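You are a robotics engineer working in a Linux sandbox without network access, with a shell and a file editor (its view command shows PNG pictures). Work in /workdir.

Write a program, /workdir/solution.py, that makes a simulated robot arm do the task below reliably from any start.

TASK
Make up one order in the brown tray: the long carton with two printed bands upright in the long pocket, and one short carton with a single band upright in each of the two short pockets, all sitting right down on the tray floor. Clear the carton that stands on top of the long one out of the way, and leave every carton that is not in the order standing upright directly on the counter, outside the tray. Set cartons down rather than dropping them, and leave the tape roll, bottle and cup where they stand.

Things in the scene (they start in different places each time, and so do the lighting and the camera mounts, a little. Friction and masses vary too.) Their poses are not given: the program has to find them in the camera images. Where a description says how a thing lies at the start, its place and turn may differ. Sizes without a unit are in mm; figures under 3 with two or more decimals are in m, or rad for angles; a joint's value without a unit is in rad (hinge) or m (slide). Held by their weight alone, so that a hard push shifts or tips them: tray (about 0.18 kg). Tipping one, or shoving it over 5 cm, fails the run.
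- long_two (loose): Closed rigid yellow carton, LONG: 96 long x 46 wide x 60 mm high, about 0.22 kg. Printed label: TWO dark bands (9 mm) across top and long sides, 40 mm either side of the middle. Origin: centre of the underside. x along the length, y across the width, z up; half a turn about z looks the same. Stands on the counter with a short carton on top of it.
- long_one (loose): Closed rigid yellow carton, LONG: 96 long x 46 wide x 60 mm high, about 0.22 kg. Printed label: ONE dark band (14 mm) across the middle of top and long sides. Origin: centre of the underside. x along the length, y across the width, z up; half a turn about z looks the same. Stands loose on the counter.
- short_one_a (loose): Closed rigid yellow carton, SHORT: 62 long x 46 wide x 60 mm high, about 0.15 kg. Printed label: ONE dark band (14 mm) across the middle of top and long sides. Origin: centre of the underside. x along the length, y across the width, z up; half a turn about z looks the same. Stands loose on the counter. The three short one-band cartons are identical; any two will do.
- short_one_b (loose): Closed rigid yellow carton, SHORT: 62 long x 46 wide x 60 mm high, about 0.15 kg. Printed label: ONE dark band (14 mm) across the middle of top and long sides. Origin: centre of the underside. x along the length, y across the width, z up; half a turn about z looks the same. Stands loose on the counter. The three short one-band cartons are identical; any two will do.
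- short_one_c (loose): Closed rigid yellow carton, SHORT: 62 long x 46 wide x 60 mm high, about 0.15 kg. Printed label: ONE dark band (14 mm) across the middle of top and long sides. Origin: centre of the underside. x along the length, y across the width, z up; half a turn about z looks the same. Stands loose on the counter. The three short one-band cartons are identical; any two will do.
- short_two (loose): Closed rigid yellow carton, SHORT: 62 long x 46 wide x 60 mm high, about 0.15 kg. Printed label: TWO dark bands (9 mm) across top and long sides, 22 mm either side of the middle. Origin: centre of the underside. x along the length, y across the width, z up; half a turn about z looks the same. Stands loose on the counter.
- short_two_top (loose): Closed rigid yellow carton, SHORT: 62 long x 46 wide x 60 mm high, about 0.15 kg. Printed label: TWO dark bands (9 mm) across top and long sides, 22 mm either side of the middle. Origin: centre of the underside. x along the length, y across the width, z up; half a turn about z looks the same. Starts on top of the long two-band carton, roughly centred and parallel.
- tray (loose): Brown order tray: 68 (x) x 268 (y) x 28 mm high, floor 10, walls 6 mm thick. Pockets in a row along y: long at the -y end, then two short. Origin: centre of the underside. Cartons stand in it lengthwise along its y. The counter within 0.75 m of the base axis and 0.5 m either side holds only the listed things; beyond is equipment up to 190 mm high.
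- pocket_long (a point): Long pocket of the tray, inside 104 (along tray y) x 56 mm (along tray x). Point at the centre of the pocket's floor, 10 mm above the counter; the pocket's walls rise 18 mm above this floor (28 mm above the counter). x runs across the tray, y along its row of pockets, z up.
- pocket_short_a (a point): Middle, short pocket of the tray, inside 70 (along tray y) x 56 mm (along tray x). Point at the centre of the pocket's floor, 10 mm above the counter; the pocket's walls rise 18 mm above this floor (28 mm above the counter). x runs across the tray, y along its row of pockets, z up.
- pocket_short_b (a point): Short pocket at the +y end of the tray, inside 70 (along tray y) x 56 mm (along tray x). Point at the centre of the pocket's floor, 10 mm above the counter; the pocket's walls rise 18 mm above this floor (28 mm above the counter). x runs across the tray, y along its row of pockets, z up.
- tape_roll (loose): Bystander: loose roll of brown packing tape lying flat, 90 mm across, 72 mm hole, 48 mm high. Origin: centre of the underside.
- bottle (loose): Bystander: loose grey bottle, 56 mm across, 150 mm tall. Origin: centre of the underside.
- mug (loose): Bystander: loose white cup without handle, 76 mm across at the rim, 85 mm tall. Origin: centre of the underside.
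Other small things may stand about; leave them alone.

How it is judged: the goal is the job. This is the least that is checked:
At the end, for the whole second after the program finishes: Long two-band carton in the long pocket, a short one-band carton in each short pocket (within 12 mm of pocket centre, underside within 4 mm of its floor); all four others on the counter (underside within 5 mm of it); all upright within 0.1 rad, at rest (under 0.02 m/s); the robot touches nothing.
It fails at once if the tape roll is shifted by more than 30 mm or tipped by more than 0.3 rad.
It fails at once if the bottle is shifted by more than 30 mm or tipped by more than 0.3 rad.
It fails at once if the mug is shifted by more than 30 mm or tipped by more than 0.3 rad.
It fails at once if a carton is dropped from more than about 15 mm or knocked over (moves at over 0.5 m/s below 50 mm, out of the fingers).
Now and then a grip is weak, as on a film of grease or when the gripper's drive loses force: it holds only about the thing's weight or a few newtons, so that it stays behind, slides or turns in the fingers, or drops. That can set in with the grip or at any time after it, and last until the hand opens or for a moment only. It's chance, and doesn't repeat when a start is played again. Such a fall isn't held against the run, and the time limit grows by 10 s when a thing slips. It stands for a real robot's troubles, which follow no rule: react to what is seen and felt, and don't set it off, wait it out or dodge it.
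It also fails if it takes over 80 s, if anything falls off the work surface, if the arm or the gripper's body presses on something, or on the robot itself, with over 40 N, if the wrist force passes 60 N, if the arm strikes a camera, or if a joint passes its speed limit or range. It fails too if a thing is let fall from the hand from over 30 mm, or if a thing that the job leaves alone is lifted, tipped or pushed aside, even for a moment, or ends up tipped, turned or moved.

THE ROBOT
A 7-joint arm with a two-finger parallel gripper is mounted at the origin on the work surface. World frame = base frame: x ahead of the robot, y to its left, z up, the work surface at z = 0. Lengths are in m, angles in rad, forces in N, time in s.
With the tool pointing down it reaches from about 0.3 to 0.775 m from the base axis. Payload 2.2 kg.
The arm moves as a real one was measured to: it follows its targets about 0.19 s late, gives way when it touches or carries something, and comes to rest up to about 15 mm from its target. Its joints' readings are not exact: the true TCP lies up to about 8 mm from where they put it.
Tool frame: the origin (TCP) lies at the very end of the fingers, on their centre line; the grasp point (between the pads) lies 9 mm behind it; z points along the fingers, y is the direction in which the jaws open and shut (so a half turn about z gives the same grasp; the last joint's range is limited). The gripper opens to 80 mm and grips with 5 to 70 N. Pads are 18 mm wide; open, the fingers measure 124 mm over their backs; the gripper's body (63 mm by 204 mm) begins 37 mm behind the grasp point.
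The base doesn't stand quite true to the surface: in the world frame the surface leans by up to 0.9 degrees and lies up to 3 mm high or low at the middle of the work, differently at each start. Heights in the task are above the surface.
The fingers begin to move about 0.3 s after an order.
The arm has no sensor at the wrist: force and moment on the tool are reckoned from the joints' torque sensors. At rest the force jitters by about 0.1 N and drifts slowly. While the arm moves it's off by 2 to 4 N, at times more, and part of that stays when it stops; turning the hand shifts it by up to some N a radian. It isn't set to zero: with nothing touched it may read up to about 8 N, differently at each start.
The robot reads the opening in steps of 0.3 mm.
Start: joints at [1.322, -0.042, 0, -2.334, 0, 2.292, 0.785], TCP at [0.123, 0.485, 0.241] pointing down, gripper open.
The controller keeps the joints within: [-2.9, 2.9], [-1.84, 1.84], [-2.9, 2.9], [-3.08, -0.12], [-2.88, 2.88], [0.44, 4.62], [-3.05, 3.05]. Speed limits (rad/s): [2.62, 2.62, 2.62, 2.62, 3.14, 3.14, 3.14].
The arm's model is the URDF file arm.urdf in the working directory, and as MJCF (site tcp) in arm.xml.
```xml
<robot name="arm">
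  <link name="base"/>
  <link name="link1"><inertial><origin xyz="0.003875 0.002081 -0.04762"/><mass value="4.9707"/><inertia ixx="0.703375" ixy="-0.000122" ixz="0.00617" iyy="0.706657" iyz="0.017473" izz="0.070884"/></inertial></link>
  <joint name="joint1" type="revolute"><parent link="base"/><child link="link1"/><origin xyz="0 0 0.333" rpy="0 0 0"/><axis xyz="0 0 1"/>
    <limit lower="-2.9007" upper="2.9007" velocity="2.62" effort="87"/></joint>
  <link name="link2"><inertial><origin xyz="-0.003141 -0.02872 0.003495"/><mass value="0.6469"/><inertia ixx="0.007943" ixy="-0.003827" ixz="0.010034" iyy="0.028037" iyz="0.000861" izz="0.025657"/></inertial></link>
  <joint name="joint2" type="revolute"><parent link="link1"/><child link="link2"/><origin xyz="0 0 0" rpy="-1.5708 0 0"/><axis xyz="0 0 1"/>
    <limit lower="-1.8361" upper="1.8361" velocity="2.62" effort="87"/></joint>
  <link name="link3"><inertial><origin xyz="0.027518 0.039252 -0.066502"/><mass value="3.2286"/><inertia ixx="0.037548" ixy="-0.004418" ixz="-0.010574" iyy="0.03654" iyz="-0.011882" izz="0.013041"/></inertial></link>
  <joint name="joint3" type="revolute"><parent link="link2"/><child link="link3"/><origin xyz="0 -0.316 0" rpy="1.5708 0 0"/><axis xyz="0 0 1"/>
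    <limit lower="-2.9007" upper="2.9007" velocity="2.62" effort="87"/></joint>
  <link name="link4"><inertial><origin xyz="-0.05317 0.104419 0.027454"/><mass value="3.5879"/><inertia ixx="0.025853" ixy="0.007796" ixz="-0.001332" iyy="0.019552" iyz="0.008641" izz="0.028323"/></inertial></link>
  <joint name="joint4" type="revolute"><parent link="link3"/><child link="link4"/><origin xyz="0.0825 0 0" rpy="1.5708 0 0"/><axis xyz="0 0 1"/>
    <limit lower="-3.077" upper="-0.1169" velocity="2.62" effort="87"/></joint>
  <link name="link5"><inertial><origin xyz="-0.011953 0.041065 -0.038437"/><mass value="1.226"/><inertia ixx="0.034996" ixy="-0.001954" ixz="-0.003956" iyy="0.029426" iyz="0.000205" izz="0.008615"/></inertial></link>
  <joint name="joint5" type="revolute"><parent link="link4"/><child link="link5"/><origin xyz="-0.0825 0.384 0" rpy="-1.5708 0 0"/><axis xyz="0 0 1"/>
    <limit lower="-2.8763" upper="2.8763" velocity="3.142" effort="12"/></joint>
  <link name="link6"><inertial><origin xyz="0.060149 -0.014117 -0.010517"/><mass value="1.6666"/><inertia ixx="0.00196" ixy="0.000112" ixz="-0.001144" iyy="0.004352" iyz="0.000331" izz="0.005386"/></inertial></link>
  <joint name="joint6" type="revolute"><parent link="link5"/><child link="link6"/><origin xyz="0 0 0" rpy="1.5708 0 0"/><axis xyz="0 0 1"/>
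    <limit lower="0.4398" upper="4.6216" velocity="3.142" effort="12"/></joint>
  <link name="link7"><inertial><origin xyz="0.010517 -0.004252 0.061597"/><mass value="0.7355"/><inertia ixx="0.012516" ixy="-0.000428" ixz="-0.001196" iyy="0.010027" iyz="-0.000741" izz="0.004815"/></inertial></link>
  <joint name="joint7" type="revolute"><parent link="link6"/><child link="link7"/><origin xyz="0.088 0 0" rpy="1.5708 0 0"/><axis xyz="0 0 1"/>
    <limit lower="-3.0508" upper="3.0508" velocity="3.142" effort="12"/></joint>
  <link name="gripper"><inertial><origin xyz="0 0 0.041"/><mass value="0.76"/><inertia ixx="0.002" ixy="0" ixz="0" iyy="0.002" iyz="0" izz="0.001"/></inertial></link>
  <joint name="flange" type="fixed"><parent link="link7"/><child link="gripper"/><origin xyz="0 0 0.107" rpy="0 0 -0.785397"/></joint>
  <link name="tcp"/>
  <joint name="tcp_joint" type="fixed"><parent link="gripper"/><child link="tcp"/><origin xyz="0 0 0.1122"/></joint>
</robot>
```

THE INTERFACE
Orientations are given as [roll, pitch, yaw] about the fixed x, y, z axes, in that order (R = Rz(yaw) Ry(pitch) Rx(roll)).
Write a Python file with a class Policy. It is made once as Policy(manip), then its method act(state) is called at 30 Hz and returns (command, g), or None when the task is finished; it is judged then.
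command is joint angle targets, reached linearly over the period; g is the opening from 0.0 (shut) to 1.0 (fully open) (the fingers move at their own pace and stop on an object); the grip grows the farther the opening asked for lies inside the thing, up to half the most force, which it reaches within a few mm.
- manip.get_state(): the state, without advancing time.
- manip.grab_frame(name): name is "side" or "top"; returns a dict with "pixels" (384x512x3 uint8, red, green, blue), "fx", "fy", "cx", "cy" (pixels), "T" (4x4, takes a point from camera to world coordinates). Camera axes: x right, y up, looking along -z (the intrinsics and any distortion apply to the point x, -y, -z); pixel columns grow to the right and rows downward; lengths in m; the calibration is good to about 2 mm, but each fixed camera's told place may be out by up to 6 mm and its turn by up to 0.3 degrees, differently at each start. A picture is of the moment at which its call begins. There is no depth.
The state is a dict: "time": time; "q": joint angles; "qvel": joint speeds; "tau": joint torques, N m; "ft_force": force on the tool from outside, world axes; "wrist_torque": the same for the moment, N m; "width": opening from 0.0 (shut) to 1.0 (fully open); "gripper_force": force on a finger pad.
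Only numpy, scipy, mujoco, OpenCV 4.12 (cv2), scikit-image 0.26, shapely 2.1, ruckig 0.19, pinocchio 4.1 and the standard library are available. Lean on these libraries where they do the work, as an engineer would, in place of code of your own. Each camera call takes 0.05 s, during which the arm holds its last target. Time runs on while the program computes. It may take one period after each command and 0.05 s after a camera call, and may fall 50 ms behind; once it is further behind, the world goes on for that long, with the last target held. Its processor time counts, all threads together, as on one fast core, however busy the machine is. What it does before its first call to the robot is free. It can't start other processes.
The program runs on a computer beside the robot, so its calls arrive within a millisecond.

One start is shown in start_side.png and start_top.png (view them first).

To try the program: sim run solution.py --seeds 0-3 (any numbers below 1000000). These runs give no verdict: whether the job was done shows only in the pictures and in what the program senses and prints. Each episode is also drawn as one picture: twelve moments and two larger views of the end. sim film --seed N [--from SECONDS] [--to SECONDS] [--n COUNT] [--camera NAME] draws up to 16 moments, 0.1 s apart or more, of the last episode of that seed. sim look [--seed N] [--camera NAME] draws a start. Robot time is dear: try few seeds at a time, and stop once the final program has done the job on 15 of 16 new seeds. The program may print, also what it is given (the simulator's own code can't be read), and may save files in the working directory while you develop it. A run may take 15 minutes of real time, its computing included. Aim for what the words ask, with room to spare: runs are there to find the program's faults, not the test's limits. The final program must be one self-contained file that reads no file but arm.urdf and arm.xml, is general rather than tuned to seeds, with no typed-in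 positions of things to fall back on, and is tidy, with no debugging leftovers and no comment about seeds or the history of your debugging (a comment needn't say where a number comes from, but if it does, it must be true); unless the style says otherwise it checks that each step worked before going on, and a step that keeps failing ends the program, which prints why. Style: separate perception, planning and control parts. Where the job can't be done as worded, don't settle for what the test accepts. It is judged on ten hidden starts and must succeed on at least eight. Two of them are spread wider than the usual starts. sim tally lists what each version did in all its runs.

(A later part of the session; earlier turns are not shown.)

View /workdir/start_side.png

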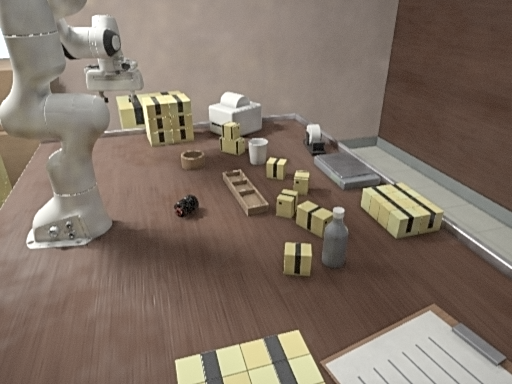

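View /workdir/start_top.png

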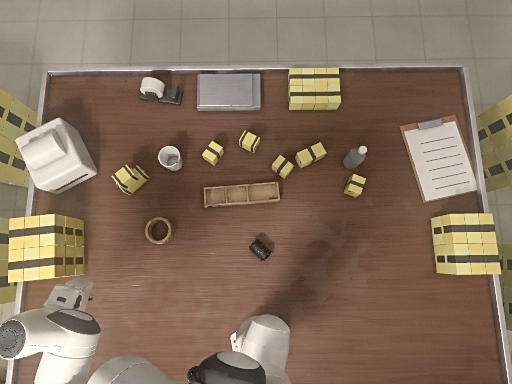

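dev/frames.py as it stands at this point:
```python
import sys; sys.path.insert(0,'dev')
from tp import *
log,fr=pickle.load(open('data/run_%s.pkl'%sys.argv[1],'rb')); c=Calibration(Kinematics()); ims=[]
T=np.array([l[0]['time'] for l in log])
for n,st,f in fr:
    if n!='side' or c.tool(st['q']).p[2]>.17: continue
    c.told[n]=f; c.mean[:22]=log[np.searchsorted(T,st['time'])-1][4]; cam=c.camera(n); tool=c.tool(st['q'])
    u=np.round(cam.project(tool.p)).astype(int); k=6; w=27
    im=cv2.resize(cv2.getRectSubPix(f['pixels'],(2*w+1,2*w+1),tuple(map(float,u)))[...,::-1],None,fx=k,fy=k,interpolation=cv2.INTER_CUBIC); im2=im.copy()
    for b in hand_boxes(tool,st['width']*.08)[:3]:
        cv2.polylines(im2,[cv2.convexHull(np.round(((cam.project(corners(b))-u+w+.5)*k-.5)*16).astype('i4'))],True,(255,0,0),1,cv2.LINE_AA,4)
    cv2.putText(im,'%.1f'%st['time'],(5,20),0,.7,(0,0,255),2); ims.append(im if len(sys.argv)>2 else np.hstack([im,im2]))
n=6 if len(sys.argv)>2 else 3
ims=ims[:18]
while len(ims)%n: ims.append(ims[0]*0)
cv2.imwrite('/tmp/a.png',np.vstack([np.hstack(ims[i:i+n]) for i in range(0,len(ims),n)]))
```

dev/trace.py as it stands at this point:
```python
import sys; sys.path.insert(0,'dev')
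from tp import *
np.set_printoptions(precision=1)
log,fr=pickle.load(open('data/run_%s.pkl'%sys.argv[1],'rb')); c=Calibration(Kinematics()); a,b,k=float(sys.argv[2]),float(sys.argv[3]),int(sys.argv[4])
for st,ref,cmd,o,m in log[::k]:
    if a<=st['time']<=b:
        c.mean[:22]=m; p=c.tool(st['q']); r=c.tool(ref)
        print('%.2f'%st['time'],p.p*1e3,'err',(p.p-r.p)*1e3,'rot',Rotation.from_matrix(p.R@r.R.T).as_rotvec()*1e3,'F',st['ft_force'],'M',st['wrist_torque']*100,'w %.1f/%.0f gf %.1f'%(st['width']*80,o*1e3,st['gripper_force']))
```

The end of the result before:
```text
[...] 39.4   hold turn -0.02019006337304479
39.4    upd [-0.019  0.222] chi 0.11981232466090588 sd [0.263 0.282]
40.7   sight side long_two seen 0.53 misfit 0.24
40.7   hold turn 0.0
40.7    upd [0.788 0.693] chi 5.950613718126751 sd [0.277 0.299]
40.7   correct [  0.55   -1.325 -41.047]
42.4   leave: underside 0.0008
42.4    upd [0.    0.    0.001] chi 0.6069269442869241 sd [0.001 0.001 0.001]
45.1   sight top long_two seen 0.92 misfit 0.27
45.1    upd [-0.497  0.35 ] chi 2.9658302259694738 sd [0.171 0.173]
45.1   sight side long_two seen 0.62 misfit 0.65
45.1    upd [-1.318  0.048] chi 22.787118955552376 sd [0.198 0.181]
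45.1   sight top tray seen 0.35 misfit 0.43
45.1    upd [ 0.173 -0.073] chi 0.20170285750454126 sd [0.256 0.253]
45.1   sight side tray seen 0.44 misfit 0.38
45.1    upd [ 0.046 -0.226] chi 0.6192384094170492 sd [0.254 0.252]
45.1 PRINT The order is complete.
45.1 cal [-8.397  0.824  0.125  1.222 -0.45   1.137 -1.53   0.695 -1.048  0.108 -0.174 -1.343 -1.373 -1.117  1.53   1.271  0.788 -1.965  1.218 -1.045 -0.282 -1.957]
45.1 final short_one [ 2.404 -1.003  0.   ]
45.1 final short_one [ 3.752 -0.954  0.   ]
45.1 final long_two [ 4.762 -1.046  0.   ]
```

```bash
cd /workdir; export OMP_NUM_THREADS=1; python dev/frames.py 0.2442; python dev/trace.py 0.2442 19.6 21.6 2;python dev/trace.py 0.2442 41.2 43.4 2
python - <<'E'
import pickle,cv2,numpy as np
log,fr=pickle.load(open('data/run_0.2442.pkl','rb'))
t=[f['pixels'][180:240,215:310,::-1] for n,st,f in fr if n=='top'][1:]; s=[f['pixels'][170:245,190:285,::-1] for n,st,f in fr if n=='side' and int(st['time']) in (12,23,34,45)]
cv2.imwrite('/tmp/b.png',cv2.resize(np.vstack([np.hstack(t),np.hstack(s)]),None,fx=5,fy=5,interpolation=cv2.INTER_CUBIC))
E
```

View /tmp/a.png

View /tmp/b.png

```text
19.66 [469.9  38.5  74.2] err [0.1 0.1 0.6] rot [-0.1 -0.7 -4.3] F [ 1.1  3.1 -4.6] M [ 36.7 -36.6 -15.9] w 45.5/0 gf 25.6
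19.73 [469.7  38.5  72.8] err [-0.1  0.1  0.6] rot [-0.  -0.4 -4. ] F [ 1.5  2.7 -4. ] M [ 33.4 -40.9 -15.8] w 45.5/0 gf 25.6
19.79 [469.5  38.5  70.4] err [-0.3  0.1  0.4] rot [ 0.1 -0.5 -3.6] F [ 1.2  2.6 -4.2] M [ 30.2 -36.2 -14.1] w 45.5/0 gf 25.6
19.86 [469.3  38.5  67.4] err [-0.6  0.1  0.1] rot [ 0.1 -0.1 -3.3] F [ 1.2  2.5 -4.7] M [ 29.9 -36.5 -14.4] w 45.5/0 gf 25.6
19.93 [469.2  38.4  64.5] err [-0.6  0.1 -0.1] rot [-0.2  0.4 -2.9] F [ 1.4  2.4 -4.2] M [ 30.8 -35.8 -14.6] w 45.5/0 gf 25.6
19.99 [469.4  38.4  61.8] err [-0.4  0.1 -0.2] rot [-0.3  0.4 -2.3] F [ 1.6  2.7 -3.8] M [ 36.6 -34.  -14.6] w 45.5/0 gf 25.6
20.06 [469.6  38.5  59.1] err [-0.2  0.1 -0.2] rot [-0.1  0.2 -2.4] F [ 1.6  3.2 -4. ] M [ 46.3 -36.  -17.8] w 45.5/0 gf 25.6
20.12 [469.7  38.4  56.6] err [-0.1  0.1 -0.1] rot [ 0.1  0.1 -2.5] F [ 1.2  3.4 -3.9] M [ 46.9 -33.8 -18.5] w 45.5/0 gf 25.6
20.19 [469.7  38.4  54. ] err [-0.1  0.  -0. ] rot [ 0.  -0.  -2.4] F [ 1.5  3.1 -4. ] M [ 41.4 -36.7 -17.1] w 45.5/0 gf 25.6
20.26 [469.6  38.4  51.3] err [-0.2  0.   0. ] rot [-0.2  0.  -1.9] F [ 1.5  2.8 -4.7] M [ 32.3 -38.9 -15.8] w 45.5/0 gf 25.6
20.32 [469.7  38.4  48.7] err [-0.2  0.   0.1] rot [-0.4  0.  -1.3] F [ 1.5  2.4 -4.4] M [ 29.7 -37.5 -15. ] w 45.5/0 gf 25.6
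20.39 [469.7  38.4  46.1] err [-0.1  0.1  0.1] rot [-0.3  0.  -1.3] F [ 1.5  1.9 -4. ] M [ 20.2 -38.  -12.9] w 45.5/0 gf 25.6
20.46 [469.8  38.4  43.4] err [-0.   0.1  0.1] rot [-0.1  0.  -1.4] F [ 1.9  2.  -4.8] M [ 20.5 -47.9 -13.8] w 45.5/0 gf 25.6
20.52 [470.1  38.4  41.1] err [0.3 0.1 0.5] rot [ 0.1 -1.2 -1.4] F [ 1.7  1.8 -1.2] M [ 18.2 -44.7 -14.1] w 45.5/0 gf 25.6
20.59 [469.9  38.6  39.6] err [0. 0. 0.] rot [0. 0. 0.] F [ 1.8  2.3 -1. ] M [ 28.8 -44.  -15.8] w 45.5/80 gf 25.6
20.66 [470.3  38.6  38.3] err [ 0.3  0.  -1.3] rot [-0.  -1.   0.3] F [ 1.9  2.4 -1. ] M [ 27.5 -50.8 -16.8] w 45.5/80 gf 25.6
20.73 [470.8  38.7  38.4] err [ 0.8  0.1 -1.2] rot [ 0.1 -2.3  0.3] F [ 1.9  2.6 -5.2] M [ 30.2 -47.9 -18.3] w 45.5/80 gf 35.0
20.79 [471.2  38.7  39.1] err [ 1.3  0.1 -0.5] rot [ 0.2 -3.8  0.3] F [ 2.2  2.4 -4.9] M [ 30.6 -50.4 -16.1] w 45.5/80 gf 35.0
20.86 [471.5  38.7  39.6] err [1.6 0.1 0. ] rot [ 0.3 -4.9  0.3] F [ 1.7  2.1 -4.8] M [ 24.  -41.5 -14.5] w 45.5/80 gf 35.0
20.93 [471.6  38.7  39.7] err [1.6 0.1 0.1] rot [ 0.3 -5.   0.3] F [ 1.3  2.4 -4. ] M [ 25.9 -38.3 -14.4] w 46.6/80 gf 0.0
20.99 [471.6  38.7  39.8] err [1.7 0.1 0.2] rot [ 0.3 -5.3  0.3] F [ 1.5  2.4 -3.8] M [ 26.  -40.7 -14.6] w 51.7/80 gf 0.0
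21.06 [471.7  38.7  39.9] err [1.8 0.1 0.3] rot [ 0.3 -5.5  0.3] F [ 1.5  2.3 -3.8] M [ 27.8 -40.1 -13.5] w 57.9/80 gf 0.0
21.12 [471.7  38.7  39.9] err [1.8 0.1 0.3] rot [ 0.3 -5.5  0.3] F [ 1.4  2.4 -3.8] M [ 28.3 -40.3 -14. ] w 64.5/80 gf 0.0
21.19 [471.6  38.7  39.9] err [1.7 0.1 0.3] rot [ 0.3 -5.   0.3] F [ 1.6  2.4 -3.6] M [ 29.5 -39.8 -13.7] w 71.0/80 gf 0.0
21.26 [471.4  38.7  39.8] err [1.5 0.1 0.2] rot [ 0.2 -4.3  0.3] F [ 1.5  2.4 -3.5] M [ 29.4 -39.4 -14.6] w 77.2/80 gf 0.0
21.32 [471.4  38.7  39.8] err [1.4 0.1 0.1] rot [ 0.2 -4.   0.3] F [ 1.5  2.5 -3.7] M [ 33.3 -37.7 -15.3] w 79.3/80 gf 0.0
21.39 [471.3  38.7  41.5] err [ 1.4  0.1 -1.3] rot [ 0.1 -3.2  0.4] F [ 1.4  2.2 -5.8] M [ 25.4 -38.6 -13.9] w 79.7/80 gf 0.0
21.46 [471.8  38.8  48.8] err [ 1.9  0.2 -2.1] rot [ 0.1 -3.6  0.5] F [ 0.8  3.6 -7.1] M [ 41.5 -35.9 -17.4] w 80.0/80 gf 0.0
21.52 [472.6  38.9  60.4] err [ 2.7  0.3 -1.8] rot [ 0.1 -5.   0.7] F [ 1.3  3.3 -5.4] M [ 36.5 -43.4 -16.9] w 80.0/80 gf 0.0
21.59 [473.   39.   72.3] err [ 3.   0.5 -0.8] rot [ 0.1 -5.2  1. ] F [ 2.2  2.2 -4.3] M [ 21.2 -58.1 -15.3] w 80.0/80 gf 0.0
41.23 [ 427.9 -125.6   73.7] err [-0.4  0.  -0.5] rot [-0.2  0.6 -0.8] F [ 1.7  3.1 -6.3] M [ 39.4 -41.3 -18.3] w 45.5/0 gf 34.9
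41.29 [ 428.6 -125.7   74.1] err [ 0.3 -0.2 -0.1] rot [-0.6 -0.7 -0.7] F [ 1.6  2.9 -5.8] M [ 35.  -40.9 -16.3] w 45.5/0 gf 34.9
41.36 [ 428.8 -125.7   74.2] err [ 0.5 -0.1 -0. ] rot [-0.6 -1.  -0.6] F [ 1.4  3.  -6.6] M [ 36.2 -39.  -15.4] w 45.5/0 gf 34.9
41.42 [ 428.8 -125.7   74.2] err [ 0.5 -0.1  0.1] rot [-0.6 -1.  -0.4] F [ 1.7  3.  -6.2] M [ 36.4 -39.7 -16.1] w 45.5/0 gf 34.9
41.49 [ 428.6 -125.5   73.6] err [0.3 0.  0.3] rot [-0.3 -0.3 -0.4] F [ 1.4  3.1 -5.9] M [ 40.4 -37.1 -16.7] w 45.5/0 gf 34.9
41.56 [ 428.4 -125.5   71.8] err [0.1 0.1 0.4] rot [-0.2 -0.3 -0.4] F [ 1.4  3.6 -5.5] M [ 48.7 -37.1 -19.1] w 45.5/0 gf 34.9
41.62 [ 428.1 -125.4   69.1] err [-0.2  0.2  0.2] rot [-0.1 -0.2 -0.6] F [ 1.6  3.2 -6.2] M [ 40.9 -40.4 -17.7] w 45.5/0 gf 34.9
41.69 [ 427.7 -125.4   66. ] err [-0.6  0.2 -0.2] rot [ 0.1  0.6 -0.7] F [ 0.8  3.5 -6. ] M [ 46.6 -27.4 -17.6] w 45.5/0 gf 34.9
41.76 [ 427.7 -125.3   63.1] err [-0.6  0.3 -0.4] rot [ 0.3  1.1 -0.6] F [ 1.1  3.2 -6. ] M [ 39.5 -32.9 -16.7] w 45.5/0 gf 34.9
41.83 [ 428.  -125.3   60.4] err [-0.3  0.3 -0.5] rot [ 0.5  1.  -0.5] F [ 1.2  2.9 -5.9] M [ 36.1 -33.4 -15.4] w 45.5/0 gf 34.9
41.89 [ 428.3 -125.3   57.8] err [ 0.   0.3 -0.4] rot [ 0.6  0.5 -0.5] F [ 1.5  3.  -6. ] M [ 36.1 -41.  -16.7] w 45.5/0 gf 34.9
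41.96 [ 428.4 -125.4   55.3] err [ 0.1  0.2 -0.3] rot [ 0.5  0.1 -0.7] F [ 1.6  2.2 -5.6] M [ 27.7 -38.1 -13.9] w 45.5/0 gf 34.9
42.02 [ 428.2 -125.4   52.7] err [-0.1  0.2 -0.2] rot [ 0.5  0.1 -0.8] F [ 1.4  2.6 -6.4] M [ 31.3 -38.1 -15.5] w 45.5/0 gf 34.9
42.09 [ 428.1 -125.3   50.1] err [-0.2  0.3 -0.2] rot [ 0.5  0.3 -0.5] F [ 1.8  2.2 -6.6] M [ 22.5 -45.6 -13.7] w 45.5/0 gf 34.9
42.16 [ 428.2 -125.3   47.5] err [-0.1  0.3 -0.1] rot [0.5 0.4 0.1] F [ 1.7  2.3 -6.8] M [ 25.2 -42.2 -14. ] w 45.5/0 gf 34.9
42.23 [ 428.4 -125.4   44.9] err [ 0.1  0.2 -0. ] rot [0.5 0.3 0.4] F [ 1.8  2.4 -6.4] M [ 25.  -42.2 -13.4] w 45.5/0 gf 34.9
42.29 [ 428.5 -125.6   42.2] err [0.2 0.  0. ] rot [0.5 0.  0.3] F [ 0.6  2.7 -1. ] M [ 20.7  -3.7 -13.8] w 45.5/0 gf 34.9
42.36 [ 429.8 -126.1   42. ] err [0. 0. 0.] rot [0. 0. 0.] F [ 0.4  1.8 -1.1] M [ 10.    1.8 -11. ] w 45.5/80 gf 35.0
42.42 [ 430.4 -126.3   41.9] err [ 0.6 -0.2 -0.1] rot [-0.8 -1.7  0.7] F [-1.   2.7  5.8] M [ 31.6  45.4 -11.8] w 45.5/80 gf 34.9
42.49 [ 430.7 -126.4   42.2] err [ 0.9 -0.3  0.2] rot [-1.  -2.6  0.7] F [ 0.9  1.7 -4.9] M [  9.4 -21.5  -9.8] w 45.5/80 gf 35.0
42.56 [ 430.7 -126.4   42.3] err [ 0.9 -0.3  0.3] rot [-1.1 -2.7  0.7] F [ 0.9  2.  -5.3] M [ 15.3 -23.2 -10.7] w 45.5/80 gf 35.0
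42.62 [ 430.7 -126.4   42.3] err [ 0.9 -0.3  0.3] rot [-1.1 -2.7  0.7] F [ 0.9  1.8 -5.2] M [ 16.9 -25.4 -10.5] w 45.5/80 gf 35.0
42.69 [ 430.8 -126.4   42.3] err [ 0.9 -0.3  0.3] rot [-1.1 -2.7  0.7] F [ 1.   1.9 -3.5] M [ 18.3 -29.9 -10.9] w 46.6/80 gf 0.0
42.76 [ 431.  -126.5   42.5] err [ 1.1 -0.4  0.5] rot [-1.2 -3.2  0.7] F [ 1.1  1.9 -3.5] M [ 19.6 -31.1 -11.3] w 51.7/80 gf 0.0
42.83 [ 431.  -126.5   42.5] err [ 1.2 -0.4  0.5] rot [-1.3 -3.3  0.7] F [ 1.4  2.1 -3.3] M [ 23.2 -31.7 -11.6] w 57.9/80 gf 0.0
42.89 [ 431.  -126.5   42.5] err [ 1.2 -0.4  0.5] rot [-1.3 -3.3  0.7] F [ 1.3  2.1 -3.3] M [ 23.4 -32.3 -11.2] w 64.5/80 gf 0.0
42.96 [ 431.  -126.5   42.5] err [ 1.2 -0.4  0.5] rot [-1.3 -3.3  0.7] F [ 1.3  2.1 -3.4] M [ 22.6 -31.9 -11.4] w 71.0/80 gf 0.0
43.02 [ 431.  -126.5   42.5] err [ 1.2 -0.4  0.5] rot [-1.3 -3.3  0.7] F [ 1.2  2.  -3.5] M [ 24.3 -31.3 -12.3] w 77.2/80 gf 0.0
43.09 [ 431.  -126.5   42.5] err [ 1.2 -0.4  0.4] rot [-1.3 -3.3  0.7] F [ 1.2  2.  -3.3] M [ 22.7 -32.  -11.9] w 79.3/80 gf 0.0
43.16 [ 431.1 -126.5   44. ] err [ 1.3 -0.4 -1.1] rot [-1.2 -3.1  0.8] F [ 0.9  2.3 -6.3] M [ 22.4 -27.7 -11.9] w 79.7/80 gf 0.0
43.23 [ 432.  -126.7   50.8] err [ 2.2 -0.6 -1.9] rot [-1.8 -5.   0.9] F [ 0.9  2.6 -5.6] M [ 29.5 -31.6 -13.3] w 80.0/80 gf 0.0
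43.29 [ 433.3 -127.    61.9] err [ 3.5 -0.9 -1.4] rot [-2.6 -7.3  1.2] F [ 1.5  2.9 -4.9] M [ 38.  -43.1 -16. ] w 80.0/80 gf 0.0
43.36 [ 433.8 -127.1   73.4] err [ 4.  -1.  -0.2] rot [-2.6 -7.4  1.4] F [ 1.   3.6 -3.9] M [ 43.7 -33.4 -15.8] w 80.0/80 gf 0.0
```

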